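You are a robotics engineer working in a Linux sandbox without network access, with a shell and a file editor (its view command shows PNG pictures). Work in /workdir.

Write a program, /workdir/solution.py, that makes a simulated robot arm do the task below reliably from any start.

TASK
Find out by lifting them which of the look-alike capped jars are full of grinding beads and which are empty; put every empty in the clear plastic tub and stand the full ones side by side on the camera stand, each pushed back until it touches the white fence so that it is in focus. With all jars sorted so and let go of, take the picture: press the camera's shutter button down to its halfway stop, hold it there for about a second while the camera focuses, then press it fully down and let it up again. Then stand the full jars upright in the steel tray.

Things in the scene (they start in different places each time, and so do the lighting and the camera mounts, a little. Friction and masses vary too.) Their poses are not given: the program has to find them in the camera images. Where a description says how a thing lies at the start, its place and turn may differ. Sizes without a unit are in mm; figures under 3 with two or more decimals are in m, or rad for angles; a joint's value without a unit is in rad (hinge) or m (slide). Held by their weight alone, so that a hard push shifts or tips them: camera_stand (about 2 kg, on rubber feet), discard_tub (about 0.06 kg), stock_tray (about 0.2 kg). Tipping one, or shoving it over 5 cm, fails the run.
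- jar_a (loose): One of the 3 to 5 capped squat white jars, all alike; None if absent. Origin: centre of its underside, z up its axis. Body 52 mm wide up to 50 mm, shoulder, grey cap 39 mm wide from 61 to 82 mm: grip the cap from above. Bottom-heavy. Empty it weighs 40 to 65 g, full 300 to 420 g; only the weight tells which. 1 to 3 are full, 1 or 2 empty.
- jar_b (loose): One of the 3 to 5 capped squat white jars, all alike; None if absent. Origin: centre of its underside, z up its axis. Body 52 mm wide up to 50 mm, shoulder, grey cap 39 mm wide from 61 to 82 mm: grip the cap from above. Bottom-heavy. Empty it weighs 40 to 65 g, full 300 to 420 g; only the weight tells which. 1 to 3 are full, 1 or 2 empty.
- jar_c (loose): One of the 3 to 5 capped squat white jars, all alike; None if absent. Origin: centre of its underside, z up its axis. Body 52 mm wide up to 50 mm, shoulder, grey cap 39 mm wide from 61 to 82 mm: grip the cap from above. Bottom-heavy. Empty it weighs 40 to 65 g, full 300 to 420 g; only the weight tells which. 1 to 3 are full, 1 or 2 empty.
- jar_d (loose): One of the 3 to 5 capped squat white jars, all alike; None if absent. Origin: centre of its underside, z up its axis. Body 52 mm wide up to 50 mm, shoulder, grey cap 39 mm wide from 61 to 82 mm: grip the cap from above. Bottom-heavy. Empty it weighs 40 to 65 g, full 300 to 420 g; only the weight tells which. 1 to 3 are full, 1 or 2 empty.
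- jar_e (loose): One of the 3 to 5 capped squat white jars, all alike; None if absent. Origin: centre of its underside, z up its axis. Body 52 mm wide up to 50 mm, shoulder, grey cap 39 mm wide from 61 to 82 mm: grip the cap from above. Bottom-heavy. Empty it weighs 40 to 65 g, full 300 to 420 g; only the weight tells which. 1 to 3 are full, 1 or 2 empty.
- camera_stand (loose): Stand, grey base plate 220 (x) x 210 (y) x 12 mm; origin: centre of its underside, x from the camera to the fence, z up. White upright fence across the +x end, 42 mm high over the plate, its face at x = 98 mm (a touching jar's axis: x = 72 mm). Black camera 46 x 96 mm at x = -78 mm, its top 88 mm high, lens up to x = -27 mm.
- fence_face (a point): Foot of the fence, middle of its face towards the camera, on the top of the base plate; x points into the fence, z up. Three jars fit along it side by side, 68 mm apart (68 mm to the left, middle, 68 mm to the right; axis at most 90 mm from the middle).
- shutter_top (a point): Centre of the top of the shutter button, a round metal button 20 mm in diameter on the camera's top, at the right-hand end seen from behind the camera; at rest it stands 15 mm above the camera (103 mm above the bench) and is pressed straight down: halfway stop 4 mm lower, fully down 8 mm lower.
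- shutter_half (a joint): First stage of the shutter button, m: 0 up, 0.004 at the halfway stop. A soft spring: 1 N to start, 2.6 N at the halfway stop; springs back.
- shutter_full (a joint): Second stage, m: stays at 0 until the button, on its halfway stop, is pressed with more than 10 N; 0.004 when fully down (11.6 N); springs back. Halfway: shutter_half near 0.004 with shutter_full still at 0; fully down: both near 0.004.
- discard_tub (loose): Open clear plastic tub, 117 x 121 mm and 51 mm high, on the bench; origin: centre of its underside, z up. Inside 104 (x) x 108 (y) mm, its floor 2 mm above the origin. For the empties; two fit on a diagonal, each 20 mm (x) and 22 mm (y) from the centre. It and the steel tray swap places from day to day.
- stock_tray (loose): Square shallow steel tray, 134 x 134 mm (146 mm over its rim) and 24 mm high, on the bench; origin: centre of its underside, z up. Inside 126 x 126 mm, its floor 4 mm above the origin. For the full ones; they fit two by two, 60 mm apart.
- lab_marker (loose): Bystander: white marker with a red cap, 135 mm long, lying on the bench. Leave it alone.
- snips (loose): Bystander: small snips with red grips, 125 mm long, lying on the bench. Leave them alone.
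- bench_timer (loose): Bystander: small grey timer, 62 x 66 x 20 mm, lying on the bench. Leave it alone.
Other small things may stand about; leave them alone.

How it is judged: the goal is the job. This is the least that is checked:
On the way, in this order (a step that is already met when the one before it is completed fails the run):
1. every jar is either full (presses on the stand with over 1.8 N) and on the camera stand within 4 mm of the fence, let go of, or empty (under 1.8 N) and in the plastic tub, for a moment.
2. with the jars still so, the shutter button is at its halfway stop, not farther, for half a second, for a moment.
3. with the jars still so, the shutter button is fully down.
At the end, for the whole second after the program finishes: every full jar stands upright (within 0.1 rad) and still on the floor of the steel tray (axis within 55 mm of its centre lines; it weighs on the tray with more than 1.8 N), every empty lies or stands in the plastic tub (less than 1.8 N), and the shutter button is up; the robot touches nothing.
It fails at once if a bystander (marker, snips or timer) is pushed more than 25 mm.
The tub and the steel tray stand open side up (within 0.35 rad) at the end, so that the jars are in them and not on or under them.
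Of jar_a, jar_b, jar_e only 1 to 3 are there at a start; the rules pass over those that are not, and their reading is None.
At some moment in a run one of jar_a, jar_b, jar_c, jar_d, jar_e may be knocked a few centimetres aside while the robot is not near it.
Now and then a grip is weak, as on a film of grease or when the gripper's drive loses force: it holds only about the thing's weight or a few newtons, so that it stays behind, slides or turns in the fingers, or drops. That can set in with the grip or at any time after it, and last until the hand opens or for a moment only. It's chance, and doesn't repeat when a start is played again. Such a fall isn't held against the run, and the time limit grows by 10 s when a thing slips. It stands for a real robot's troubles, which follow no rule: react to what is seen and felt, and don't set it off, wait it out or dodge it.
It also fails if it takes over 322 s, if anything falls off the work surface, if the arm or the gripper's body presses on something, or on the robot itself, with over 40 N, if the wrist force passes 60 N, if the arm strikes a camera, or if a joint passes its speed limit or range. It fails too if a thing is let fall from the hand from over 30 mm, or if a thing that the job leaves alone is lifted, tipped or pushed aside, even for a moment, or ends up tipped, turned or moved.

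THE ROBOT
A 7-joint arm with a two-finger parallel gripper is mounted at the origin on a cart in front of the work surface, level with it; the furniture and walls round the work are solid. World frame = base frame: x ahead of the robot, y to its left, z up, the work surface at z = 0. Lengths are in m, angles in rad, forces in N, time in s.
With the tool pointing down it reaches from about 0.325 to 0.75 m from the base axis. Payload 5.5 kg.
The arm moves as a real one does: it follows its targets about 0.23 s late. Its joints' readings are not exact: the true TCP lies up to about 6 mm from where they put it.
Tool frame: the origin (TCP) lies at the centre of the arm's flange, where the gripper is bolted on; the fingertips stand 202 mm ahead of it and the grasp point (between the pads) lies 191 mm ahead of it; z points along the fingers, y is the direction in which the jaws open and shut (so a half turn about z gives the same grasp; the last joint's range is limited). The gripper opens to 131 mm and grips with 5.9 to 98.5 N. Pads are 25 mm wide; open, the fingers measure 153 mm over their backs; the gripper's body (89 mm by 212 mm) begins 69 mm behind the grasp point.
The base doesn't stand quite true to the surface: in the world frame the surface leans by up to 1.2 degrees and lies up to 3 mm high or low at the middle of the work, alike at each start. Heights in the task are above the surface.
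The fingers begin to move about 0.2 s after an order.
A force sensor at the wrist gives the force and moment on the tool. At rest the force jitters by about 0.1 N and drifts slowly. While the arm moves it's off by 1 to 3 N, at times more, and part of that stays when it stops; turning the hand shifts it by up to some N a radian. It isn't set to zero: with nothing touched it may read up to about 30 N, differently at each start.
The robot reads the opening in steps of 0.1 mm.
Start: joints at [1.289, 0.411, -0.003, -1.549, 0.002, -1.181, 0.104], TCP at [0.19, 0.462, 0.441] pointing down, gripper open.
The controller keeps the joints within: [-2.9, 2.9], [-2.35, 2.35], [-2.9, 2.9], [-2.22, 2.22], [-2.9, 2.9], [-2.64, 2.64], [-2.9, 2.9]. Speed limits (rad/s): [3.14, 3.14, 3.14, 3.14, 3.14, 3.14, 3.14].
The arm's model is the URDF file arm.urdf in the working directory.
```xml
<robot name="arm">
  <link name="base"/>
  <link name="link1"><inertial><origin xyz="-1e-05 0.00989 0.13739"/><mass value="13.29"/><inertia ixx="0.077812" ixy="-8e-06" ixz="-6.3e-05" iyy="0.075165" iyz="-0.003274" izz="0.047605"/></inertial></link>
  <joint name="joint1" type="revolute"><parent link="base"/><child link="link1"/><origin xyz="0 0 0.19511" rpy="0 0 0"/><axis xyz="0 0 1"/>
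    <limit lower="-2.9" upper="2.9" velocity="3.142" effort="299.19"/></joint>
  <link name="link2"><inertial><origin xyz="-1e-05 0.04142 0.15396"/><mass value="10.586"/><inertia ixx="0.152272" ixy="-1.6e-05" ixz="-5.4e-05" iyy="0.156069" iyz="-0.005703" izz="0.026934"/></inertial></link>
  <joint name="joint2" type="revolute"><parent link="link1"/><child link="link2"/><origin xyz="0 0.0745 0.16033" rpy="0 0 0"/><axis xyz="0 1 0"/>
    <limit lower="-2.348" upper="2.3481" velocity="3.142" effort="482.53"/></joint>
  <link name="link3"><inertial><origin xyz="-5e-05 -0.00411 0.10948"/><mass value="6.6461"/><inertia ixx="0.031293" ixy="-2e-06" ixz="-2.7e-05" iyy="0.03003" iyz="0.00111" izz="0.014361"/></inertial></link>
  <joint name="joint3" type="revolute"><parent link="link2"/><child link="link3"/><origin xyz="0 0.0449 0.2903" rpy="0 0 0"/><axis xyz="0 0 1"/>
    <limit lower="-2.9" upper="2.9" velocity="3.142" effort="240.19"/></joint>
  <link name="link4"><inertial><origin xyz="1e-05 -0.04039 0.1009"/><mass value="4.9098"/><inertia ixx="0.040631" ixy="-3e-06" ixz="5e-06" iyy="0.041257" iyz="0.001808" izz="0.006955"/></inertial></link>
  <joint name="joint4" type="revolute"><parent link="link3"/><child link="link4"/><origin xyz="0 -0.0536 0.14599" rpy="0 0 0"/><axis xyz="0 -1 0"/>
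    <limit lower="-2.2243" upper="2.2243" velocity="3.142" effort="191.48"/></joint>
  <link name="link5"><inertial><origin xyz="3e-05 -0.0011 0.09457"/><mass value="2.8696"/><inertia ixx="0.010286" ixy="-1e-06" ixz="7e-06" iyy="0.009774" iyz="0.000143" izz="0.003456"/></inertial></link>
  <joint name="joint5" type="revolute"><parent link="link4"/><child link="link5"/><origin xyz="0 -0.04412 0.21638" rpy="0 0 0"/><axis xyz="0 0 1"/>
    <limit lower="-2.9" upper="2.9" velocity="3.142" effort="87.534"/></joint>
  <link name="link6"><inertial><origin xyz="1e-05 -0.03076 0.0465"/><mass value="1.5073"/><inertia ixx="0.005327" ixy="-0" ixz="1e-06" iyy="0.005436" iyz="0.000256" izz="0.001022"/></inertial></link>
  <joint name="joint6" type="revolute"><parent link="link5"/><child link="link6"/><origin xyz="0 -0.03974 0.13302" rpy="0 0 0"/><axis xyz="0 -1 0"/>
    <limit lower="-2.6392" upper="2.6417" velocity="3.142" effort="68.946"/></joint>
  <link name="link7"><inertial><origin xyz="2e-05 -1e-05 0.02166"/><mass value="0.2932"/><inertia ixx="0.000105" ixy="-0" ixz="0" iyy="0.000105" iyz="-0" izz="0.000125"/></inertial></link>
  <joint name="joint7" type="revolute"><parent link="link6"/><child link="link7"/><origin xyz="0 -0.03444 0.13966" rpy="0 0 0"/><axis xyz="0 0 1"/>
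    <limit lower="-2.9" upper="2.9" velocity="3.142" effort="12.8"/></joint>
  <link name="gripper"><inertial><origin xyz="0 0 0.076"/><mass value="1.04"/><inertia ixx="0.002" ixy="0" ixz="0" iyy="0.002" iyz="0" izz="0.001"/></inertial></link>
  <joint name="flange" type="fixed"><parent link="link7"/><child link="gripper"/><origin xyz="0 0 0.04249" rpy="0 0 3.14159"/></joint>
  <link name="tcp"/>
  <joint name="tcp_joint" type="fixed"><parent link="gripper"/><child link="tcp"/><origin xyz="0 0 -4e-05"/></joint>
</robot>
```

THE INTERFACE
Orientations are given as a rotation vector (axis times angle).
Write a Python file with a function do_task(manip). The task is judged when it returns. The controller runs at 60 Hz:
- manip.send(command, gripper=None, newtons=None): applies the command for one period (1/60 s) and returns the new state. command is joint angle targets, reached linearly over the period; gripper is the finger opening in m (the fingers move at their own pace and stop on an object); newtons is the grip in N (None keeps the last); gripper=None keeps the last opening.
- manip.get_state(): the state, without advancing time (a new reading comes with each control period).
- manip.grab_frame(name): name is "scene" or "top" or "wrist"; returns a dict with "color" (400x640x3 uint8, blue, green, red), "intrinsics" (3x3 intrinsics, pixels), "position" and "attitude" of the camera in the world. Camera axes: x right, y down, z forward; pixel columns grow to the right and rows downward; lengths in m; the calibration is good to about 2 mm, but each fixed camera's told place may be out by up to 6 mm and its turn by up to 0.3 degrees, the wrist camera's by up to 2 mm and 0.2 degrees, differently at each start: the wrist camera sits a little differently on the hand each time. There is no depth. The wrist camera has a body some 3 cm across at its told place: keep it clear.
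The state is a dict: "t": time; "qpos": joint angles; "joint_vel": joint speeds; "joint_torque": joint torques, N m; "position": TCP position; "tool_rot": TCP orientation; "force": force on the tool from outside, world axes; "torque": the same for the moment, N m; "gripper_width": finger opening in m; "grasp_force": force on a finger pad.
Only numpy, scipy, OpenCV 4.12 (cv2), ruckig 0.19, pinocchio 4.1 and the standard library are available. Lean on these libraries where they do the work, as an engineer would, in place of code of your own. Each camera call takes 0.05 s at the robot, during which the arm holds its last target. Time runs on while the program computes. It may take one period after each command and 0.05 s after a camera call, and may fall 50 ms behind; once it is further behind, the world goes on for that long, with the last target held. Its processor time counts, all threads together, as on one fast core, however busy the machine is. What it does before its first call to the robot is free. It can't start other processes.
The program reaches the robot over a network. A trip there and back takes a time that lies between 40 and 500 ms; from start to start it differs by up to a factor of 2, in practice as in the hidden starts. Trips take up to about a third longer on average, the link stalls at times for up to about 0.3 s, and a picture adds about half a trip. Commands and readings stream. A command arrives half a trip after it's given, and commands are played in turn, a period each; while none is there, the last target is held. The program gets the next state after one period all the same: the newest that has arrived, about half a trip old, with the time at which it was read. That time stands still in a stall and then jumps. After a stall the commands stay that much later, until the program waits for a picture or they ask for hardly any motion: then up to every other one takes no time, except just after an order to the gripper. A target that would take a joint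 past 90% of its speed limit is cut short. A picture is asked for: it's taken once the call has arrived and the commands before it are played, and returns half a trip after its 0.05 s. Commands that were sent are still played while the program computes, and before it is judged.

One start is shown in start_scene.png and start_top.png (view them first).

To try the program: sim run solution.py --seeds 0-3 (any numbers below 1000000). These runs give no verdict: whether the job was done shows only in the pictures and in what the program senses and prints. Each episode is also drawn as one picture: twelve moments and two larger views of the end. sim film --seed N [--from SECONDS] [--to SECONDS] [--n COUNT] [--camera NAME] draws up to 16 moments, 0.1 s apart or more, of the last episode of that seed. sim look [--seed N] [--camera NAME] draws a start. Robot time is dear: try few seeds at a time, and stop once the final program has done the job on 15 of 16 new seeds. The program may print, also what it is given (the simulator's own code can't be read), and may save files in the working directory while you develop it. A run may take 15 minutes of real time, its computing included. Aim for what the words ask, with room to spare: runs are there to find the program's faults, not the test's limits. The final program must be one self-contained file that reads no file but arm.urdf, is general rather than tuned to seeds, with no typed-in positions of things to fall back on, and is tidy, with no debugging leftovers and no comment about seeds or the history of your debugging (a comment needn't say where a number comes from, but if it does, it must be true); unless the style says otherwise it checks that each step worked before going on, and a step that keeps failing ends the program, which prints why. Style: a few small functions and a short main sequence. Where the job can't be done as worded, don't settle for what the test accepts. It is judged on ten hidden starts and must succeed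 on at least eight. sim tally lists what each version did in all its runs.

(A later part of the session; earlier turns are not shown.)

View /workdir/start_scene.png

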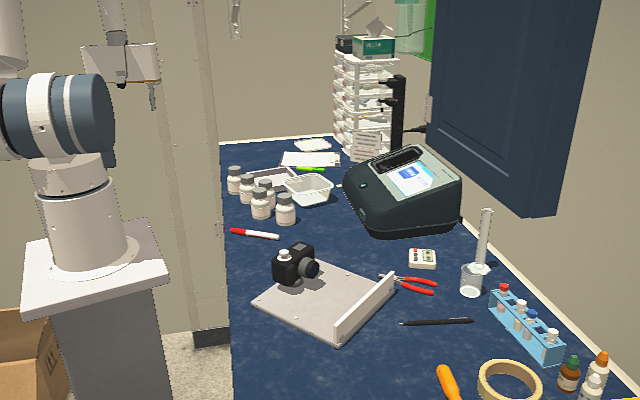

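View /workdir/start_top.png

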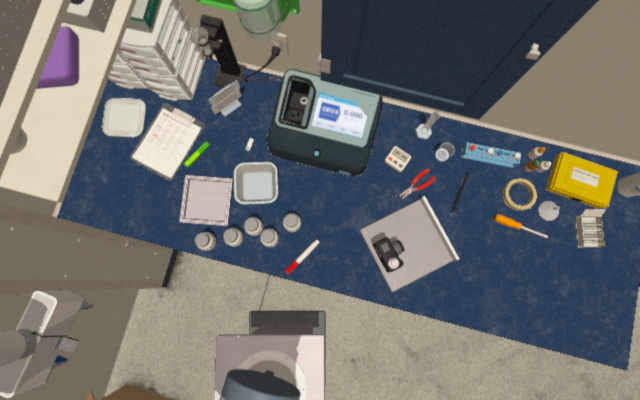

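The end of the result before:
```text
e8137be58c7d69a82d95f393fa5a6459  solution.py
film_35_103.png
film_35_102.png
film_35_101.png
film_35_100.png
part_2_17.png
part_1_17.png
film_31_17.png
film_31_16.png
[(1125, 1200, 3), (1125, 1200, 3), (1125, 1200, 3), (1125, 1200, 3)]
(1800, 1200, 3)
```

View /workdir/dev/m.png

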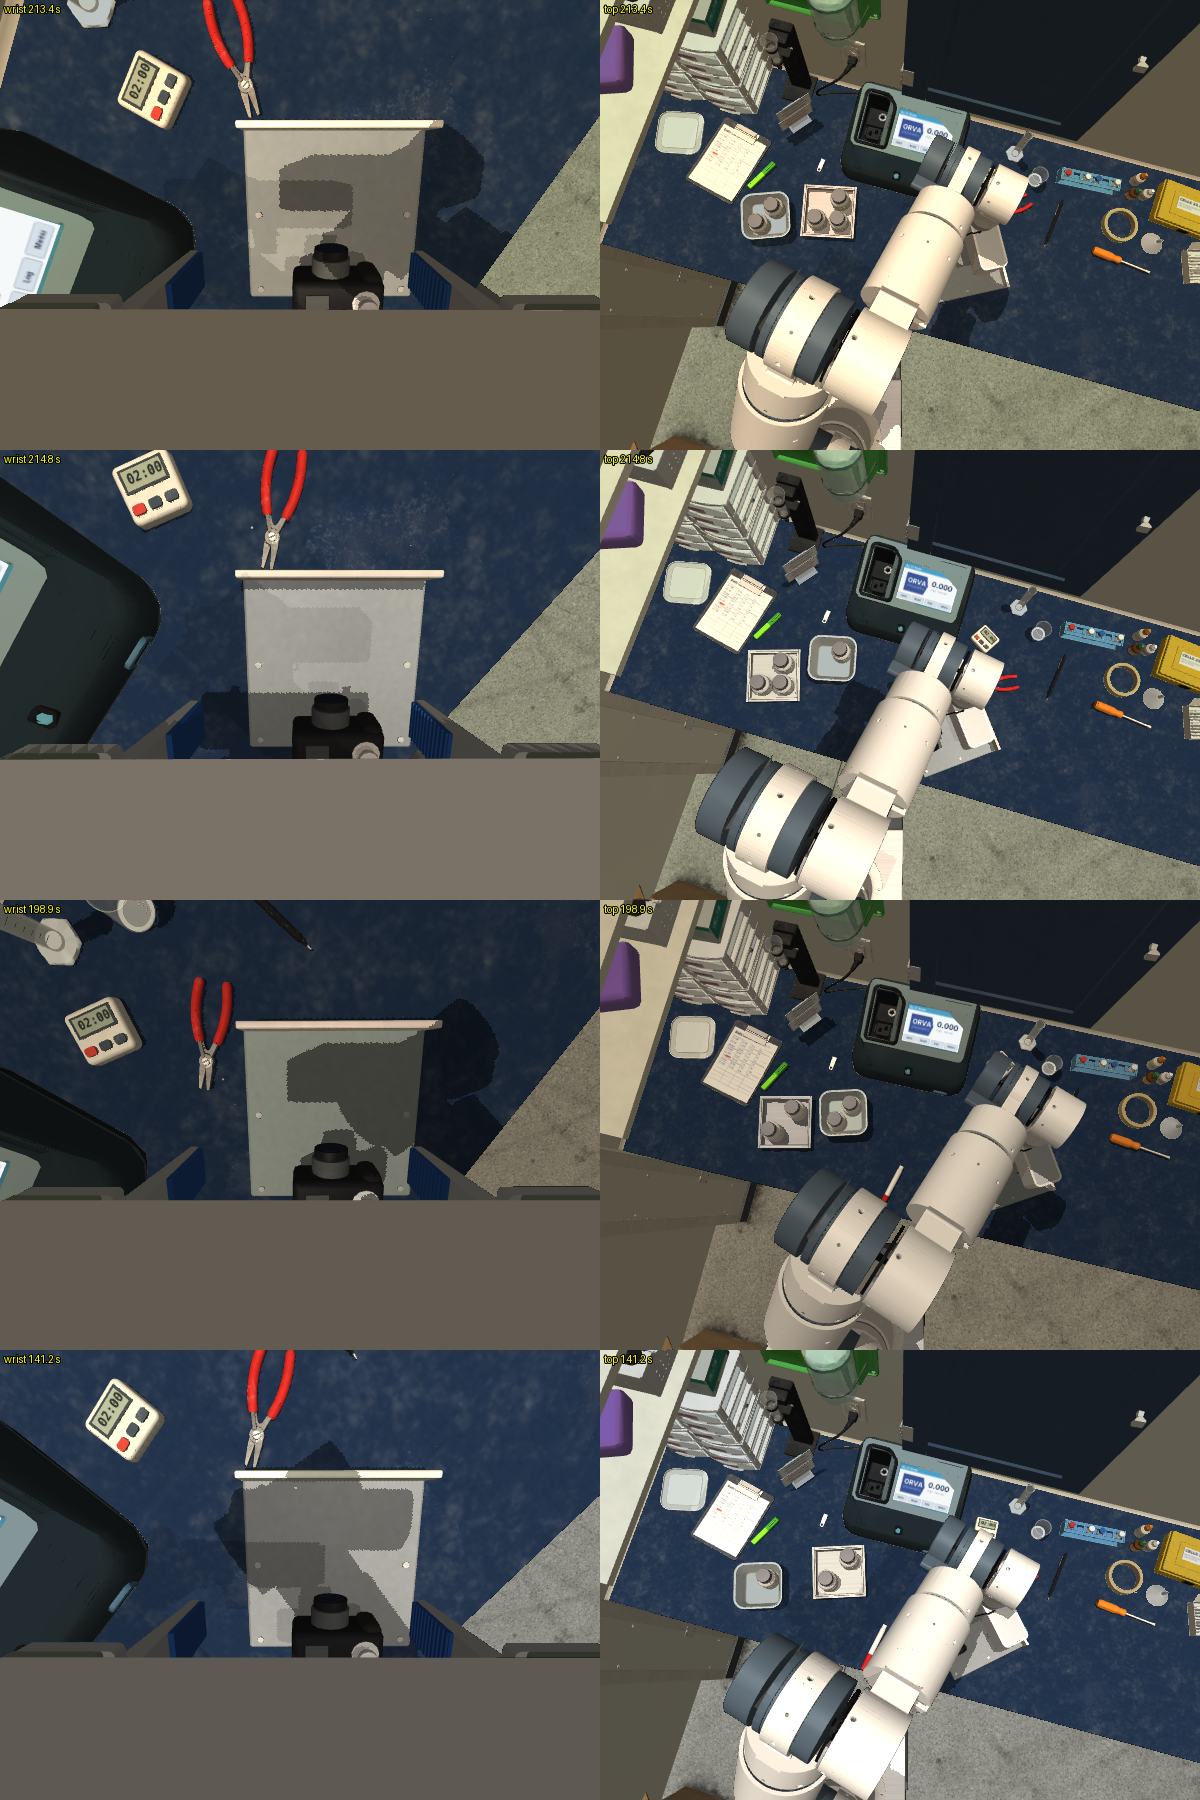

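```bash
cd /workdir && sim run solution.py --seeds 104-107 2>&1 | tail -90
```

```bash
cd /workdir && sed -n 1,400p solution.py
```

```bash
cd /workdir && sed -n 400,800p solution.py
```

```text
seed 104: ran (167.42 s, 6.97 s of it while the program computed)
  peaks (forces smoothed over 0.04 s; joint_speed as a share of its limit): {'wrist_N': 20.67, 'joint_speed': 0.57}
  printed:
    the grip did not hold; trying afresh
    28 s: jar of 0.7 N goes to the tub
    45 s: jar of 3.8 N goes to the camera stand
    the jars are not as last seen; looking again
    71 s: jar of 3.0 N goes to the camera stand
    92 s: jar of 0.5 N goes to the tub
    120 s: shutter held with 6.6 N, fully pressed: True
    133 s: jar of 3.8 N goes to the tray
    151 s: jar of 3.0 N goes to the tray
    166 s: done; 2 full in the tray, 2 empty in the tub
seed 105: ran (157.2 s, 6.42 s of it while the program computed)
  peaks (forces smoothed over 0.04 s; joint_speed as a share of its limit): {'wrist_N': 20.38, 'joint_speed': 0.59}
  printed:
    16 s: jar of 0.8 N goes to the tub
    32 s: jar of 3.5 N goes to the camera stand
    the grip did not hold; trying afresh
    61 s: jar of 0.9 N goes to the tub
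    77 s: jar of 3.9 N goes to the camera stand
    108 s: shutter held with 7.4 N, fully pressed: True
    122 s: jar of 3.6 N goes to the tray
    140 s: jar of 4.0 N goes to the tray
    156 s: done; 2 full in the tray, 1 empty in the tub
seed 106: ran (188.93 s, 6.91 s of it while the program computed)
  peaks (forces smoothed over 0.04 s; joint_speed as a share of its limit): {'wrist_N': 19.25, 'joint_speed': 0.61}
  printed:
    17 s: jar of 3.3 N goes to the camera stand
    the grip did not hold; trying afresh
    47 s: jar of 3.4 N goes to the camera stand
    the jars are not as last seen; looking again
    72 s: jar of 3.8 N goes to the camera stand
    93 s: jar of 0.6 N goes to the tub
    122 s: shutter held with 6.2 N, fully pressed: True
    136 s: jar of 3.6 N goes to the tray
    155 s: jar of 3.4 N goes to the tray
    173 s: jar of 3.7 N goes to the tray
    187 s: done; 3 full in the tray, 1 empty in the tub
seed 107: ran (285.03 s, 11.47 s of it while the program computed)
  peaks (forces smoothed over 0.04 s; joint_speed as a share of its limit): {'wrist_N': 16.99, 'joint_speed': 0.62}
  printed:
    17 s: jar of 0.6 N goes to the tub
    34 s: jar of 3.7 N goes to the camera stand
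    54 s: jar of 3.4 N goes to the camera stand
    74 s: jar of 0.6 N goes to the tub
    91 s: jar of 3.4 N goes to the camera stand
    no room for the jar yet; putting it aside
    111 s: jar of 3.8 N goes to the camera stand
    no room for the jar yet; putting it aside
    the grip did not hold; trying afresh
    142 s: jar of 3.3 N goes to the camera stand
    no room for the jar yet; putting it aside
    163 s: jar of 3.5 N goes to the camera stand
    no room for the jar yet; putting it aside
    184 s: jar of 3.3 N goes to the camera stand
    no room for the jar yet; putting it aside
    205 s: jar of 3.4 N goes to the camera stand
    no room for the jar yet; putting it aside
    227 s: jar of 3.2 N goes to the camera stand
    no room for the jar yet; putting it aside
    248 s: jar of 3.7 N goes to the camera stand
    no room for the jar yet; putting it aside
    269 s: jar of 3.2 N goes to the camera stand
    no room for the jar yet; putting it aside
    stopped: the jars keep ending up off the camera stand and the tub
seed 104 drawn, picture: /workdir/pics/film_39_104.png
seed 105 drawn, picture: /workdir/pics/film_39_105.png
seed 106 drawn, picture: /workdir/pics/film_39_106.png
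seed 107 drawn, picture: /workdir/pics/film_39_107.png
4 run
```

```text
"""Sort jars by weight, photograph the full ones, then stock them in the tray.

Hand poses are (x, y, z, yaw) of the fingertips; yaw is the side the wrist camera is on.
Fixture poses are (x, y, z, yaw) of their origins.
Jar poses are (x, y, z) of the cap's top and the (x, y) rotation vector of their tilt.
"""
from collections import deque
from copy import copy
from functools import partial

import cv2
import numpy as np
import pinocchio as pin
import ruckig
from scipy import ndimage
from scipy.spatial.transform import Rotation

DT = 1 / 60
UP = np.array([0.0, 0.0, 1.0])
REACH = 0.75
JOINT_SPEED = 2.1       # moves are slowed to keep every joint below about this
FINGERTIP = 0.202       # flange to fingertips
CAMERA_AHEAD = 0.074    # tool axis to wrist camera
WRIST_ROWS = 276        # the gripper's body fills the wrist picture below this row
SHELF_CORNER, SHELF_YAW = np.array([0.463, 0.342, 0.0]), -0.25  # wall shelf at the wrist's height

BODY_R, CAP_R, JAR_H = 0.026, 0.0195, 0.082
FEWEST_JARS = 3
FULL_N = 1.8            # weight that parts full jars from empty ones
JAR_MATCH = 0.42        # least share of a jar's outline that counts as a sighting
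LIGHT_N, GRIP_N, FIRM_N = 6, 22, 45     # grips: to let a jar swing, to carry it, to push with it
GRIP_DEPTH = 0.014      # fingertips below the cap's top
WIDE_OPENING, GRIP_OPENING, RELEASE_OPENING = 0.131, 0.056, 0.050
CARRY_Z = 0.19          # a held jar clears everything in the work area
HOVER_Z, OVERVIEW_Z = 0.135, 0.35
FENCE_X = 0.072         # axis of a jar that touches the fence


class Failed(Exception):
    """A step that could not be done."""


def grid(*axes):
    return np.stack(np.meshgrid(*axes, indexing="ij"), -1).reshape(-1, len(axes))


def span(half, step):
    return np.arange(-half, half + step / 2, step)


def spoke(angle):
    return np.stack([np.cos(angle), np.sin(angle), np.zeros_like(angle)], -1)


def turn(vectors, yaw):
    """Turn vectors about z; an array of yaws adds a leading axis."""
    rot = Rotation.from_rotvec(np.multiply.outer(yaw, UP)).as_matrix()
    return np.asarray(vectors) @ np.swapaxes(rot, -1, -2)


def gap(a, b):
    return np.hypot(a[0] - b[0], a[1] - b[1])


def ramp(value, start, end):
    return np.clip((value - start) / (end - start), 0, 1)


# ---------------------------------------------------------------- arm

def posture(position):
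    """Elbow swing (joint 3) and lean of the hand that keep the wrist off the wall shelf."""
    along, across, _ = turn(position - SHELF_CORNER, -SHELF_YAW)
    distance = np.hypot(min(along, 0), min(across, 0))
    swing = 1.1 * ramp(distance, 0.29, 0.09) * ramp(np.hypot(*position[:2]), 0.42, 0.58)
    lean = 0.17 * ramp(distance, 0.17, 0.07) * ramp(position[2], 0.095, 0.17)
    return swing, Rotation.from_rotvec(lean * spoke(SHELF_YAW))


class Arm:
    """Cartesian and force-guided motion with the hand pointing down."""

    JOINTS = [0, 1, 3, 4, 5, 6]     # joint 3 is set by posture()
    PIVOT = JAR_H - GRIP_DEPTH      # the hand leans about a held jar's foot, this far past the fingertips

    def __init__(self, manip):
        self.manip = manip
        self.model = pin.buildModelFromUrdf("arm.urdf")
        self.data = self.model.createData()
        self.tcp = self.model.getFrameId("tcp")
        self.state = manip.get_state()
        self.forces = deque([self.state["force"]], maxlen=18)
        self.q = np.array(self.state["qpos"])
        side = Rotation.from_rotvec(self.state["tool_rot"]).apply([1, 0, 0])
        self.pose = np.r_[self.tip(), np.arctan2(side[1], side[0])]

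    def tip(self):
        """The measured counterpart of the pose's position."""
        pointing = Rotation.from_rotvec(self.state["tool_rot"]).apply(UP)
        return self.state["position"] + (FINGERTIP + self.PIVOT) * pointing + self.PIVOT * UP

    def solve(self, pose, near):
        """Joint angles for a hand pose."""
        q = near.copy()
        q[2], lean = posture(pose[:3])
        rot = (lean * Rotation.from_euler("xz", [np.pi, pose[3]])).as_matrix()
        flange = pose[:3] - self.PIVOT * UP - (FINGERTIP + self.PIVOT) * rot[:, 2]
        for _ in range(10):
            jac = pin.computeFrameJacobian(self.model, self.data, q, self.tcp, pin.LOCAL_WORLD_ALIGNED)
            at = pin.updateFramePlacement(self.model, self.data, self.tcp)
            error = np.r_[flange - at.translation, pin.log3(rot @ at.rotation.T)]
            if np.abs(error).max() < 1e-6:
                break
            q[self.JOINTS] += np.linalg.solve(jac[:, self.JOINTS], error)
        else:
            raise Failed(f"the hand cannot reach {np.round(pose, 3)}")
        if np.any(np.abs(q) > self.model.upperPositionLimit - 0.02):
            raise Failed(f"a joint would pass its range at {np.round(pose, 3)}")
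        return q

    def aim(self, pose):
        """Make a hand pose the target, for one period."""
        self.q, self.pose = self.solve(pose, self.q), pose
        self.tick()

    def tick(self, **gripper):
        self.state = self.manip.send(self.q, **gripper)
        self.forces.append(self.state["force"])

    def wait(self, seconds):
        for _ in range(round(seconds / DT)):
            self.tick()

    def move(self, position, yaw=None, speed=0.35, bulge=(0, 0)):
        """Move in a line, or in an arc whose middle lies a bulge (x, y) off that line."""
        start = self.pose
        plan = ruckig.InputParameter(4)
        plan.current_position = list(start)
        plan.target_position = [*position, start[3] if yaw is None else yaw]
        plan.max_velocity = [speed] * 3 + [1.6]
        plan.max_acceleration = [1.0] * 3 + [4.0]
        plan.max_jerk = [8.0] * 3 + [30.0]
        plan.synchronization = ruckig.Synchronization.Phase
        path = ruckig.Trajectory(4)
        ruckig.Ruckig(4).calculate(plan, path)

        def pose_at(t):
            pose = np.array(path.at_time(min(t, path.duration))[0])
            share = gap(pose, start) / max(gap(position, start), 1e-9)
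            return pose + 4 * share * (1 - share) * np.r_[bulge, 0, 0]

        joints = [self.q]
        for t in np.arange(0.1, path.duration, 0.1):
            joints.append(self.solve(pose_at(t), joints[-1]))
        fastest = np.abs(np.diff(joints, axis=0)).max(initial=0) / 0.1
        step = DT / max(1, fastest / JOINT_SPEED)
        for t in np.arange(step, path.duration + step, step):
            self.aim(pose_at(t))

    def lift_to(self, z, speed=0.35):
        self.move([*self.pose[:2], z], speed=speed)

    def travel(self, position, yaw, opening=None, bulge=(0, 0)):
        """Go to a pose without crossing the bench, or moving the fingers, below carrying height."""
        if self.pose[2] < CARRY_Z:
            self.lift_to(CARRY_Z)
        self.tick(gripper=opening)
        self.move([*position[:2], max(position[2], CARRY_Z)], yaw, bulge=bulge)
        self.move(position)

    def settle(self):
        """Wait until the arm has caught up with its target."""
        for _ in range(round(2 / DT)):
            self.tick()
            if (np.linalg.norm(self.tip() - self.pose[:3]) < 0.0015
                    and np.abs(self.state["joint_vel"]).max() < 0.015):
                return

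    def force(self):
        """The force reading, averaged over a short rest."""
        self.wait(self.forces.maxlen * DT)
        return np.mean(self.forces, axis=0)

    def feel(self, direction, distance, speed, newtons, tare):
        """Creep until something pushes back; returns where that was, or None."""
        for _ in range(round(distance / speed / DT)):
            self.aim(self.pose + np.r_[direction * speed * DT, 0])
            if (tare - np.mean(list(self.forces)[-3:], axis=0)) @ direction > newtons:
                return self.tip()
        return None

    def fingers(self, opening, newtons=GRIP_N):
        """Move the fingers and wait until they have arrived or stopped on something."""
        self.tick(gripper=opening, newtons=newtons)
        began = self.state["t"]
        widths = deque([(began, self.state["gripper_width"])], maxlen=9)
        while self.state["t"] < began + 3 and abs(widths[-1][1] - opening) > 0.001:
            self.tick()
            if self.state["t"] > widths[-1][0]:
                widths.append((self.state["t"], self.state["gripper_width"]))
            if opening == 0 and self.state["grasp_force"] > 1 and np.ptp(widths, axis=0)[1] < 0.0003:
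                break

    def holds_cap(self):
        return abs(self.state["gripper_width"] - 2 * CAP_R) < 0.004

    def look(self):
        self.settle()
        frame = self.manip.grab_frame("wrist")
        self.state = self.manip.get_state()
        return View(frame, WRIST_ROWS)


# ---------------------------------------------------------------- vision

class View:
    """A picture as an edge field that is indifferent to exposure and shadow."""

    def __init__(self, frame, rows=None):
        self.eye = np.asarray(frame["position"])
        self.matrix = frame["intrinsics"] @ Rotation.from_rotvec(frame["attitude"]).as_matrix().T
        blue, green, red = cv2.split(cv2.GaussianBlur(frame["color"][:rows].astype(np.float32), (0, 0), 0.7))
        # Structure tensor of brightness and hue, scaled so that faint edges count as much as strong ones.
        log_r, log_g, log_b = (np.log(channel + 20) for channel in (red, green, blue))
        channels = cv2.merge([log_r, 3 * (log_r - log_g), 3 * (log_g - log_b)])
        dx, dy = (cv2.Sobel(channels, -1, *order) / 8 for order in ((1, 0), (0, 1)))
        tensor = cv2.merge([(dx * dx - dy * dy).sum(2), 2 * (dx * dy).sum(2), (dx * dx + dy * dy).sum(2)])
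        tensor = cv2.GaussianBlur(tensor, (0, 0), 0.5)
        self.edges = tensor[..., :2] / (cv2.dilate(tensor[..., 2], np.ones((3, 3))) + 0.01 ** 2)[..., None]
        # The bench is dark and blue; what stands on it is not.
        bluish = (blue - red) / (blue + red + 20)
        bluish /= np.percentile(bluish, 88)
        self.not_blue = ramp(bluish, 0.7, 0.4)
        self.not_bench = self.not_blue * ramp(red / np.median(red[bluish > 0.6]), 1.4, 2.0)
        self.black = self.not_blue - self.not_bench

    def blurred(self):
        """The same view with wider edges, for a coarse search."""
        rough = copy(self)
        rough.edges = cv2.GaussianBlur(self.edges, (0, 0), 1.5)
        return rough

    def project(self, points):
        scaled = (points - self.eye) @ self.matrix.T
        return scaled[..., :2] / scaled[..., 2:]

    def sample(self, image, points):
        """Values of an image at a two-dimensional array of world points."""
        return cv2.remap(image, self.project(points).astype(np.float32), None, cv2.INTER_LINEAR)

    def edge_match(self, points, tangents):
        """How well edges follow a curve (1 along it, -1 across), and its length in the picture."""
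        dx, dy = np.moveaxis(self.project(points + 0.001 * tangents) - self.project(points), -1, 0)
        edge = self.sample(self.edges, points)
        length = np.hypot(dx, dy) + 1e-6
        return (edge[..., 0] * (dy * dy - dx * dx) - edge[..., 1] * 2 * dx * dy) / length ** 2, length


def best_fit(score, starts, steps):
    """Take the best of the starting poses and refine it by pattern search."""
    pose = starts[score(starts).argmax()]
    moves = grid(*[[0, -step, step] if step else [0] for step in steps])
    for _ in range(3):
        for _ in range(10):
            scores = score(pose + moves)
            pose = pose + moves[scores.argmax()]
            if scores.argmax() == 0:
                break
        moves = moves / 2
    return pose, scores.max()


def rounded_box(half_x, half_y, radius, z):
    """Points and outward normals round a level rectangle with rounded corners."""
    points, normals = [], []
    for quarter, (a, b) in enumerate([(half_x, half_y), (half_y, half_x)] * 2):
        side = grid([a], np.linspace(radius - b, b - radius, 18)[1:-1], [z])
        corner = spoke(np.linspace(0, np.pi / 2, 8 if radius else 0))
        points += [turn(np.r_[side, [a - radius, b - radius, z] + radius * corner], quarter * np.pi / 2)]
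        normals += [turn(np.r_[spoke(np.zeros(len(side))), corner], quarter * np.pi / 2)]
    return np.vstack(points), np.vstack(normals)


def outline_score(view, outline, poses):
    """How well a bright shape matches the picture at each pose: edges on it, bench outside it."""
    points = poses[:, None, :3] + turn(outline[0], poses[:, 3])
    normals = turn(outline[1], poses[:, 3])
    match, _ = view.edge_match(points, np.cross(UP, normals))
    inside, outside = (view.sample(view.not_bench, points + step * normals) for step in (-0.004, 0.004))
    return (match + inside - outside).mean(1) / 2


def jar_score(view, jars):
    """How well the silhouettes of cap and body match the picture at each pose."""
    rot = Rotation.from_rotvec(np.c_[jars[:, 3:], np.zeros(len(jars))]).as_matrix()
    foot = jars[:, None, :3] - JAR_H * rot[:, None, :, 2]
    eye = (view.eye - foot) @ rot
    off_axis = np.linalg.norm(eye[..., :2], axis=-1)
    ring = spoke(np.linspace(0, 2 * np.pi, 24, endpoint=False))
    score = 0
    for radius, low, high in ((CAP_R, 0.061, JAR_H), (BODY_R, 0.003, 0.047)):
        # The outline of a cylinder: the near half of its foot, one half of its top, and two flanks.
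        near = (eye * ring).sum(-1) > radius
        halves = np.where(near | (eye[..., 2] > high), radius, -radius)[..., None] * ring
        flanks = (np.arctan2(eye[..., 1], eye[..., 0])
                  + np.arccos(radius / np.maximum(off_axis, radius)) * np.repeat([1, -1], 4))
        flank_heights = np.tile(np.linspace(low, high, 9)[1::2], 2)
        points = np.concatenate([halves + np.where(near, low, high)[..., None] * UP,
                                 radius * spoke(flanks) + flank_heights[:, None] * UP], axis=1)
        tangents = np.r_[np.cross(UP, ring) * radius * np.pi / 12, np.tile(UP * (high - low) / 4, (8, 1))]
        seen = np.c_[np.ones_like(near), np.tile(off_axis > radius, 8)]
        if radius == BODY_R:    # the shoulder is no edge from the side, and the cap hides part of the body
            seen[:, :len(ring)] = near | (eye[..., 2] > off_axis / 2)
            ray = eye - points
            at_cap = points + ray * (0.075 - points[..., 2:]) / np.maximum(ray[..., 2:], 0.001)
            seen &= np.linalg.norm(at_cap[..., :2], axis=-1) > CAP_R + 0.001
        to_world = np.swapaxes(rot, 1, 2)
        match, length = view.edge_match(foot + points @ to_world, 200 * tangents @ to_world)
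        score += np.average(match, axis=1, weights=seen * length + 1e-9) / 2
    return score


class Fixture:
    """The stand, the tub or the tray: its shape, its pose and the jars put on it."""

    def __init__(self, name, outline, floor, slots, slack, eye):
        self.name, self.outline, self.floor, self.slots = name, outline, floor, slots
        self.slack = slack      # how far (x, y) from its slot a jar still counts as in place
        self.eye = eye          # where (x, y) over it the wrist camera looks from
        self.pose = None
        self.taken = []

    def world(self, x, y, z=0.0):
        return self.pose[:3] + turn([x, y, z], self.pose[3])

    def local(self, points):
        return turn(points[..., :3] - self.pose[:3], -self.pose[3])

    def covers(self, points):
        return np.all(np.abs(self.local(points)[..., :2]) < self.outline[0][:, :2].max(0), axis=-1)

    def spot(self, top, others):
        """Find it roughly in the overhead picture: a patch of its size, with bench all round."""
        cell, half = 0.003, 60
        points, normals = self.outline
        xs, ys = np.arange(0, REACH + 0.15, cell), span(REACH, cell)
        places = grid(xs, ys, [np.median(points[:, 2])]).reshape(len(xs), len(ys), 3)
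        patch = top.sample(top.not_bench, places)
        possible = np.hypot(places[..., 0], places[..., 1]) < REACH
        for other in others:
            possible &= ~other.covers(places)
        found = []
        for yaw in span(np.pi / 4, 0.06):
            kernel = np.zeros((2 * half + 1,) * 2, np.float32)
            for outward, weight in ((-0.015, 0.5), (-0.006, 1), (0.006, -1)):
                cells = np.round(turn(points + outward * normals, yaw)[:, :2] / cell).astype(int)
                np.add.at(kernel, tuple(cells.T + half), weight)
            match = cv2.filter2D(patch, -1, kernel) * possible
            found.append((match.max(), *places.reshape(-1, 3)[match.argmax(), :2], 0, yaw))
        self.pose = np.array(max(found)[1:])

    def fit(self, view, height_too=False):
        """Refine its pose in a wrist picture."""
        starts = self.pose + grid(span(0.04, 0.002), span(0.04, 0.002), [0], span(0.08, 0.04))
        pose, score = best_fit(partial(outline_score, view, self.outline), starts,
                               [0.001, 0.001, 0.002 * height_too, 0.015])
        if score < 0.3:
            raise Failed(f"the {self.name} is not to be seen where it was")
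        self.pose = pose

    def viewpoint(self, shift=0.0):
        """Where the fingertips go to look at it."""
        return np.r_[self.world(self.eye[0] - CAMERA_AHEAD - shift, self.eye[1])[:2], CARRY_Z + shift]

    def seated(self, jar, slot):
        return np.all(np.abs(self.local(jar)[:2] - slot) < self.slack)

    def free_slot(self, jars):
        others = [self.local(jar) for jar in jars] + self.taken
        return next((slot for slot in self.slots if all(gap(slot, other) > 0.054 for other in others)), None)


class Bench:
    """What is known of the work area."""

    def __init__(self):
        plate, normals = rounded_box(0.1095, 0.1045, 0, 0.012)
        plate[normals[:, 0] > 0.5] += [-0.002, 0, 0.042]    # that end shows the fence's top edge
        corners = [(1, -1), (-1, 1), (-1, -1), (1, 1)]       # the one nearest the wall shelf last
        self.stand = Fixture("camera stand", (plate, normals), 0.012,
                             [(FENCE_X, y) for y in (0, 0.068, -0.068)], (0.0025, 0.012), (0.08, 0.035))
        self.tub = Fixture("tub", rounded_box(0.0636, 0.0656, 0.030, 0.051), 0.002,
                           [(0.021 * x, 0.021 * y) for x, y in corners], (0.012, 0.012), (-0.025, 0))
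        self.tray = Fixture("tray", rounded_box(0.0734, 0.0734, 0, 0.024), 0.004,
                            [(0.030 * x, 0.030 * y) for x, y in corners], (0.012, 0.012), (-0.025, 0))
        self.fixtures = (self.stand, self.tub, self.tray)
        self.top = None         # the overhead picture of the start
        self.plane = None       # bench height as a linear function of (x, y, 1)
        self.button = None      # the shutter button in the stand's frame
        self.homes = []         # where the jars stood at first
```

```text
        self.homes = []         # where the jars stood at first
        self.jars = []          # the jars as last seen, except one that is in the hand

    def floor(self, points):
        """Height of whatever a jar at these places would stand on."""
        z = points[..., :2] @ self.plane[:2] + self.plane[2]
        return z + sum(fixture.floor * fixture.covers(points) for fixture in self.fixtures)

    def places(self, view, centre, half_x, half_y, cell, height):
        """A grid of points at a height over a rectangle, and which of them are not bare bench."""
        xs, ys = centre[0] + span(half_x, cell), centre[1] + span(half_y, cell)
        points = grid(xs, ys, [height])
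        points[:, 2] += self.floor(points)
        likely = view.sample(view.not_blue, points.reshape(len(xs), len(ys), 3)) > 0.5
        return points, ndimage.binary_erosion(likely, iterations=round(0.01 / cell))

    def find_jars(self, view, *area):
        """The standing or leaning jars in an area (centre, half x, half y)."""
        caps, likely = self.places(view, *area, 0.002, JAR_H)
        caps = np.c_[caps, np.zeros((len(caps), 2))]
        scores = np.zeros(likely.shape)
        for part in np.array_split(np.flatnonzero(likely), 4):
            scores.flat[part] = jar_score(view, caps[part]) if len(part) else 0
        peaks = np.flatnonzero((scores == ndimage.maximum_filter(scores, 15)) & (scores > 0.25))
        leanings = grid(span(0.002, 0.002), span(0.002, 0.002), [0], span(0.5, 0.1), span(0.5, 0.1))
        match, fits = partial(jar_score, view), []
        for peak in peaks:
            jar, score = best_fit(match, caps[[peak]], [0.001, 0.001, 0, 0, 0])
            if score < JAR_MATCH:   # a leaning jar has more ways to fit by chance, so it must fit better
                jar, score = best_fit(match, caps[peak] + leanings, [0.001, 0.001, 0, 0.05, 0.05])
                score -= 0.06
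            fits.append((jar, score))
        jars = []
        for jar, score in sorted(fits, key=lambda fit: -fit[1]):
            if score > JAR_MATCH and all(gap(jar, other) > 0.04 for other in jars):
                jars.append(jar)
        return jars

    def find_fallen(self, view, *area):
        """The best match for a jar on its side in an area, as a list of one or none."""
        def lying(poses):   # from the middle of the body and the heading of the cap
            axis = spoke(poses[:, 3])
            return np.c_[poses[:, :3] + 0.057 * axis, np.pi / 2 * np.cross(UP, axis)[:, :2]]

        def match(picture, poses):
            return jar_score(picture, lying(poses))

        middles, likely = self.places(view, *area, 0.004, BODY_R)
        middles = middles[likely.ravel()]
        for jar in self.jars:
            middles = middles[gap(middles.T, jar) > 0.045]
        if not len(middles):
            return []
        rough, fits = view.blurred(), []
        for heading in np.arange(0, 2 * np.pi, np.pi / 12):
            poses = np.c_[middles, np.full(len(middles), heading)]
            start, _ = best_fit(partial(match, rough), poses, [0.002, 0.002, 0, 0.08])
            fits.append(best_fit(partial(match, view), start[None], [0.001, 0.001, 0, 0.03]))
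        pose, score = max(fits, key=lambda fit: fit[1])
        return list(lying(pose[None])) if score > JAR_MATCH + 0.03 else []

    def urgency(self, jar):
        """Sort key: first jars that block a fixture, then those with least bench on the robot's side."""
        back = np.arange(0, 0.25, 0.003)
        line = np.r_[jar[:2], 0] - np.outer(back, [1, 0, 0])
        bare = self.top.sample(self.top.not_blue, line[None])[0] < 0.5
        return not any(fixture.covers(jar) for fixture in self.fixtures), back[bare].max(initial=0)

    def clearest_arc(self, start, end):
        """The bulge of the short arc that passes over the fewest things a slipping jar could hit."""
        heading = np.arctan2(end[1] - start[1], end[0] - start[0])
        bulges = gap(start, end) * turn(grid(span(0.2, 0.1), span(0.3, 0.025), [0]), heading)
        share = np.linspace(0, 1, 40)[:, None]
        arcs = start[:3] + share * (end[:3] - start[:3]) + 4 * share * (1 - share) * bulges[:, None]
        under = arcs[:, :, None] * [1, 1, 0] + 0.03 * spoke(np.arange(8) * np.pi / 4)
        under = under.reshape(len(bulges), -1, 3)
        things = self.top.sample(self.top.not_blue, under)
        for home in self.homes:
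            things[np.linalg.norm(under[..., :2] - home[:2], axis=-1) < 0.045] = 0
        for jar in self.jars:
            things[np.linalg.norm(under[..., :2] - jar[:2], axis=-1) < BODY_R] = 2
        x, y, _ = np.moveaxis(self.stand.local(under), -1, 0)
        things[self.stand.covers(under)] = 0.1
        things[(np.abs(x + 0.064) < 0.037) & (np.abs(y) < 0.048)] = 2      # the stand's camera
        things[np.linalg.norm(under, axis=-1) < 0.36] = 10                  # too near the arm's base
        steps = np.linalg.norm(np.gradient(arcs, axis=1), axis=-1)
        cost = (steps * (1 + 10 * things.reshape(*steps.shape, -1).mean(-1))).sum(1)
        return bulges[cost.argmin(), :2]

    def look_over_bench(self, arm, shift):
        """Look down on the tub, the tray and the bench before them; returns the view and its area."""
        xs, ys = np.array([self.tub.pose[:2], self.tray.pose[:2]]).T
        centre = np.array([xs.max() - 0.08, ys.mean() - 0.06 - 2 * shift])
        arm.travel([centre[0] - CAMERA_AHEAD, centre[1], OVERVIEW_Z], 0.0, WIDE_OPENING)
        view = arm.look()
        self.tub.fit(view)
        self.tray.fit(view)
        return view, (centre - [0.02, 0], 0.2, 0.36)

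    def look_over_stand(self, arm, shift):
        """Look down on the stand and its surroundings; returns the view and its area."""
        arm.travel(self.stand.viewpoint(shift), self.stand.pose[3], WIDE_OPENING)
        view = arm.look()
        self.stand.fit(view)
        return view, (self.stand.pose, 0.2, 0.2)


def survey(arm):
    """Locate the fixtures, the shutter button and the bench's plane."""
    bench = Bench()
    stand = bench.stand
    top = bench.top = View(arm.manip.grab_frame("top"))
    for i, fixture in enumerate(bench.fixtures):
        fixture.spot(top, bench.fixtures[:i])
    yaws = stand.pose[3] + np.pi / 2 * np.arange(-2, 2)
    camera = stand.pose[:3] + turn(grid(span(0.03, 0.005) - 0.07, span(0.04, 0.005), [0.07]), yaws)
    stand.pose[3] = yaws[top.sample(top.black, camera).mean(1).argmax()]

    for fixture in sorted(bench.fixtures, key=lambda each: (each is stand, gap(each.pose, arm.pose))):
        arm.travel([*fixture.world(-CAMERA_AHEAD, 0)[:2], CARRY_Z + 0.02], fixture.pose[3])
        view = arm.look()
        fixture.fit(view, height_too=True)
    bench.button = find_button(view, stand)

    # The three fixtures are nearly in line, so the slopes are drawn towards level.
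    origins = np.array([fixture.pose[:3] for fixture in bench.fixtures])
    terms = np.r_[np.c_[origins[:, :2], np.ones(3)], 0.15 * np.eye(2, 3)]
    bench.plane = np.linalg.lstsq(terms, np.r_[origins[:, 2], 0, 0], rcond=None)[0]
    return bench


def find_button(view, stand):
    """The shutter button's top in the stand's frame, found by the bright collar round it."""
    collar = spoke(np.linspace(0, 2 * np.pi, 32, endpoint=False))
    places = grid(span(0.006, 0.001) - 0.078, np.arange(-0.048, 0, 0.001), [0.091])
    starts = np.c_[stand.pose[:3] + turn(places, stand.pose[3]), np.zeros(len(places))]
    pose, score = best_fit(partial(outline_score, view, (0.014 * collar, collar)), starts, [0.001, 0.001, 0, 0])
    if score < 0.2:
        raise Failed("the shutter button is not to be seen")
    return np.r_[stand.local(pose)[:2], 0.103]


# ---------------------------------------------------------------- handling one jar

def finger_room(jar, yaw, others):
    """Clearance between the open fingers round a jar and the caps of the others."""
    room = 0.012
    for other in others:
        x, y, _ = np.abs(turn(other[:3] - jar[:3], -yaw))
        room = min(room, np.hypot(max(x - 0.0125, 0), max(y - GRIP_OPENING / 2 - 0.011, 0)) - CAP_R)
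    return room


def grip_yaw(jar, others, usual):
    """Keep the fingers clear of other jars, and close along a leaning jar's slope to right it."""
    def merit(yaw):
        crosswise = abs(spoke(yaw)[:2] @ [jar[4], -jar[3]])
        return finger_room(jar, yaw, others) - 0.002 * abs(yaw - usual) - 0.03 * crosswise
    return max(usual + span(1.5, 0.1), key=merit)


def cap_in_hand(arm):
    """Where the held cap appears to be (x, y, 0 in the tool frame); None if it is not seen."""
    view = arm.look()
    hand = Rotation.from_rotvec(arm.state["tool_rot"])
    lean = np.cross(UP, hand.apply(-UP))[:2]

    def match(shifts):
        caps = arm.state["position"] + hand.apply(shifts + (FINGERTIP - GRIP_DEPTH) * UP)
        return jar_score(view, np.c_[caps, np.tile(lean, (len(caps), 1))])

    shift, score = best_fit(match, grid(span(0.01, 0.001), span(0.004, 0.001), [0]), [0.001, 0.001, 0])
    return shift if score > 0.33 else None


def sag(before, after):
    """How far a jar may have slid down in the fingers; to the slanting camera it seems to move ahead."""
    if before is None or after is None:
        return GRIP_DEPTH
    return min(2.3 * abs(after[0] - before[0]), GRIP_DEPTH)


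def pick_and_weigh(arm, bench, jar):
    """Grip a jar by its cap and lift it a little; returns (weight, cap in hand), or None if not held."""
    others = [other for other in bench.jars if other is not jar]
    yaw = grip_yaw(jar, others, bench.stand.pose[3] if bench.stand.covers(jar) else 0.0)
    arm.travel([*jar[:2], HOVER_Z], yaw, GRIP_OPENING)
    seen = sorted(bench.find_jars(arm.look(), jar, 0.09, 0.09), key=lambda other: gap(other, jar))
    if not seen or gap(seen[0], jar) > 0.015 or finger_room(seen[0], yaw, seen[1:]) < 0.002:
        print("the jars are not as last seen; looking again")
        return None
    jar, bench.jars = seen[0], others
    arm.move([*jar[:2], jar[2] + 0.015])
    arm.lift_to(jar[2] - GRIP_DEPTH, speed=0.08)
    arm.settle()
    tare = arm.force()
    arm.fingers(0)
    gripped = cap_in_hand(arm)
    arm.lift_to(arm.pose[2] + 0.02, speed=0.06)
    arm.settle()
    hanging = arm.force()
    cap = cap_in_hand(arm)
    slid = min(sag(gripped, cap), sag(np.zeros(3), cap))    # from where it was seen, or was aimed at
    if slid < 0.004 and arm.holds_cap() and arm.state["grasp_force"] > GRIP_N / 2:
        return (tare - hanging)[2], cap
    print("the grip did not hold; trying afresh")
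    if arm.holds_cap():
        arm.feel(-UP, 0.02, 0.006, 1.5, hanging)
    arm.fingers(GRIP_OPENING)
    return None


def set_down(arm, cap, foot, fence=None):
    """Lower the held jar to a point, pushing it on to the fence if there is one, and let go.

    Returns the weight that left the hand, or None if the jar was not properly put down.
    """
    tips = foot + (JAR_H - GRIP_DEPTH) * UP - turn(cap * [1, -1, 0], arm.pose[3])
    arm.travel(tips + 0.022 * UP, arm.pose[3])
    slid = sag(cap, cap_in_hand(arm))
    if not arm.holds_cap():
        return None
    arm.lift_to(tips[2] + 0.003 + max(slid, 0.002), speed=0.06)
    arm.settle()
    hanging = arm.force()
    at_fence = True
    if fence is not None:
        arm.tick(newtons=FIRM_N)
        at_fence = arm.feel(fence, 0.014, 0.003, 1.5, hanging) is not None
    touch = arm.feel(-UP, 0.025, 0.004, 1.5 if fence is None else 7, hanging)
    if touch is not None:
        arm.lift_to(touch[2])
    arm.wait(0.2)
    placed = at_fence and touch is not None and arm.holds_cap()
    arm.fingers(RELEASE_OPENING)
    weight = (arm.force() - hanging)[2]
    return weight if placed else None


def stand_up(arm, bench, jar):
    """Lift a fallen jar by a light hold on its cap, so that it swings upright, and put it back."""
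    yaw = (np.arctan2(-jar[3], jar[4]) + np.pi / 2) % np.pi - np.pi / 2
    arm.travel([*jar[:2], HOVER_Z], yaw, GRIP_OPENING)
    seen = bench.find_fallen(arm.look(), jar, 0.08, 0.08)
    if not seen:
        return
    cap = seen[0][:3] - 0.004 * spoke(np.arctan2(-seen[0][3], seen[0][4]))
    arm.move([*cap[:2], HOVER_Z])
    arm.lift_to(cap[2] + 0.045, speed=0.08)
    arm.settle()
    if arm.feel(-UP, 0.05, 0.01, 2, arm.force()) is not None:
        raise Failed("the fingers cannot get at a fallen jar")
    arm.settle()
    arm.fingers(0, LIGHT_N)
    arm.lift_to(cap[2] + 0.06, speed=0.03)
    arm.settle()
    swung = arm.feel(-UP, 0.06, 0.006, 1.5, arm.force()) is not None or not arm.holds_cap()
    arm.fingers(GRIP_OPENING)
    if not swung:
        raise Failed("a fallen jar is too light to swing upright")


def move_jar(arm, bench, jar, depot):
    """Weigh a jar and put it on the depot (stand or tray) if full, else in the tub; True if that went well."""
    held = pick_and_weigh(arm, bench, jar)
    if held is None:
        return False
    weight, cap = held
    full = weight > FULL_N
    target = depot if full else bench.tub
    print(f"{arm.state['t']:.0f} s: jar of {weight:.1f} N goes to the {target.name}")
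    arm.travel(target.viewpoint(), target.pose[3], bulge=bench.clearest_arc(arm.pose, target.viewpoint()))
    view = arm.look()
    if not arm.holds_cap():
        print("the jar slipped out on the way")
        return False
    target.fit(view)
    slot = target.free_slot(bench.find_jars(view, target.pose, 0.13, 0.13))
    if slot is None:
        print("no room for the jar yet; putting it aside")
        home = max(bench.homes, key=lambda place: min((gap(place, other) for other in bench.jars), default=1))
        set_down(arm, cap, home[:3] - JAR_H * UP)
        return False
    foot = target.world(*slot, target.floor)
    if target is bench.stand:
        fence = spoke(target.pose[3])
        weight = set_down(arm, cap, foot - 0.005 * fence, fence)
    else:
        weight = set_down(arm, cap, foot)
    if weight is None or (weight > FULL_N) != full:
        print("the jar was not put down as planned")
        return False
    target.taken.append(slot)
    return True


# ---------------------------------------------------------------- the job

def take_stock(bench, view, area, fixtures):
    """Note the jars in a view; return those not in a slot they were put in, and the slots still filled."""
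    elsewhere = [fixture for fixture in bench.fixtures if fixture not in fixtures]
    jars = [jar for jar in bench.find_jars(view, *area)
            if all(gap(jar, other) > 0.035 for other in bench.jars)
            and not any(fixture.covers(jar) for fixture in elsewhere)]
    bench.jars += jars
    bench.homes = bench.homes or jars
    filled = {}
    for fixture in fixtures:
        filled[fixture] = [slot for slot in fixture.taken if any(fixture.seated(jar, slot) for jar in jars)]
        jars = [jar for jar in jars if not any(fixture.seated(jar, slot) for slot in filled[fixture])]
    return jars, filled


def misplaced_jars(arm, bench, stand_first):
    """Look the work over and return jars that are not where they belong; none if all are.

    If a jar is unaccounted for, look again from elsewhere, this time for a fallen one too.
    """
    stops = [(bench.look_over_bench, [bench.tub, bench.tray]), (bench.look_over_stand, [bench.stand])]
    for shift in (0.0, 0.05):
        bench.jars, filled, views = [], {}, []
        for look, fixtures in stops[::-1] if stand_first else stops:
            views.append(look(arm, shift))
            strays, slots = take_stock(bench, *views[-1], fixtures)
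            filled.update(slots)
            if strays:
                break
        all_seen = len(bench.jars) >= max(len(bench.homes), FEWEST_JARS)
        if shift and not (strays or all_seen):
            strays = [jar for view, area in views for jar in bench.find_fallen(view, *area)]
        if strays or all_seen:
            for fixture, slots in filled.items():
                fixture.taken = slots
            return sorted(strays, key=bench.urgency)
    raise Failed("a jar is nowhere to be seen on the bench")


def sort_jars(arm, bench, depot, jars):
    """Move jars until a fresh look finds the full ones on the depot and the empties in the tub."""
    for _ in range(10):
        for jar in jars:
            if np.hypot(*jar[3:]) > 1:
                stand_up(arm, bench, jar)
                break
            if not move_jar(arm, bench, jar, depot):
                break
        jars = misplaced_jars(arm, bench, stand_first=bench.stand.covers(arm.pose))
        if not jars:
            return
    raise Failed(f"the jars keep ending up off the {depot.name} and the tub")


def press_shutter(arm, bench):
    """Press to the halfway stop, hold, press home and let up; True if each stage was felt."""
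    button = bench.stand.world(*bench.button)
    arm.travel(button + 0.02 * UP, bench.stand.pose[3], opening=0)
    arm.fingers(0)
    arm.lift_to(button[2] + 0.009, speed=0.03)
    arm.settle()
    tare = arm.force()
    done = False
    top = arm.feel(-UP, 0.016, 0.003, 0.8, tare)
    if top is not None:
        arm.lift_to(top[2] - 0.0027, speed=0.003)
        arm.feel(-UP, 0.004, 0.0005, 4.5, tare)
        arm.wait(0.7)
        held, halfway = (arm.force() - tare)[2], arm.tip()[2]
        if 3.5 < held < 9:
            bottom = arm.feel(-UP, 0.008, 0.002, 13.5, tare)
            done = bottom is not None and halfway - bottom[2] > 0.003
            arm.wait(0.2)
        print(f"{arm.state['t']:.0f} s: shutter held with {held:.1f} N, fully pressed: {done}")
    arm.lift_to(button[2] + 0.02, speed=0.03)
    return done


def photograph(arm, bench):
    """Take the picture; take it again if a jar turns out to have been shifted meanwhile."""
    for _ in range(4):
        if press_shutter(arm, bench):
            shifted = misplaced_jars(arm, bench, stand_first=False)
            if not shifted:
                return
            sort_jars(arm, bench, bench.stand, shifted)
    raise Failed("the picture could not be taken")


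def do_task(manip):
    arm = Arm(manip)
    try:
        bench = survey(arm)
        sort_jars(arm, bench, bench.stand, misplaced_jars(arm, bench, stand_first=False))
        photograph(arm, bench)
        bench.stand.taken = []
        sort_jars(arm, bench, bench.tray, [jar for jar in bench.jars if bench.stand.covers(jar)])
        print(f"{arm.state['t']:.0f} s: done; {len(bench.tray.taken)} full in the tray, "
              f"{len(bench.tub.taken)} empty in the tub")
    except Failed as why:
        print(f"stopped: {why}")
```

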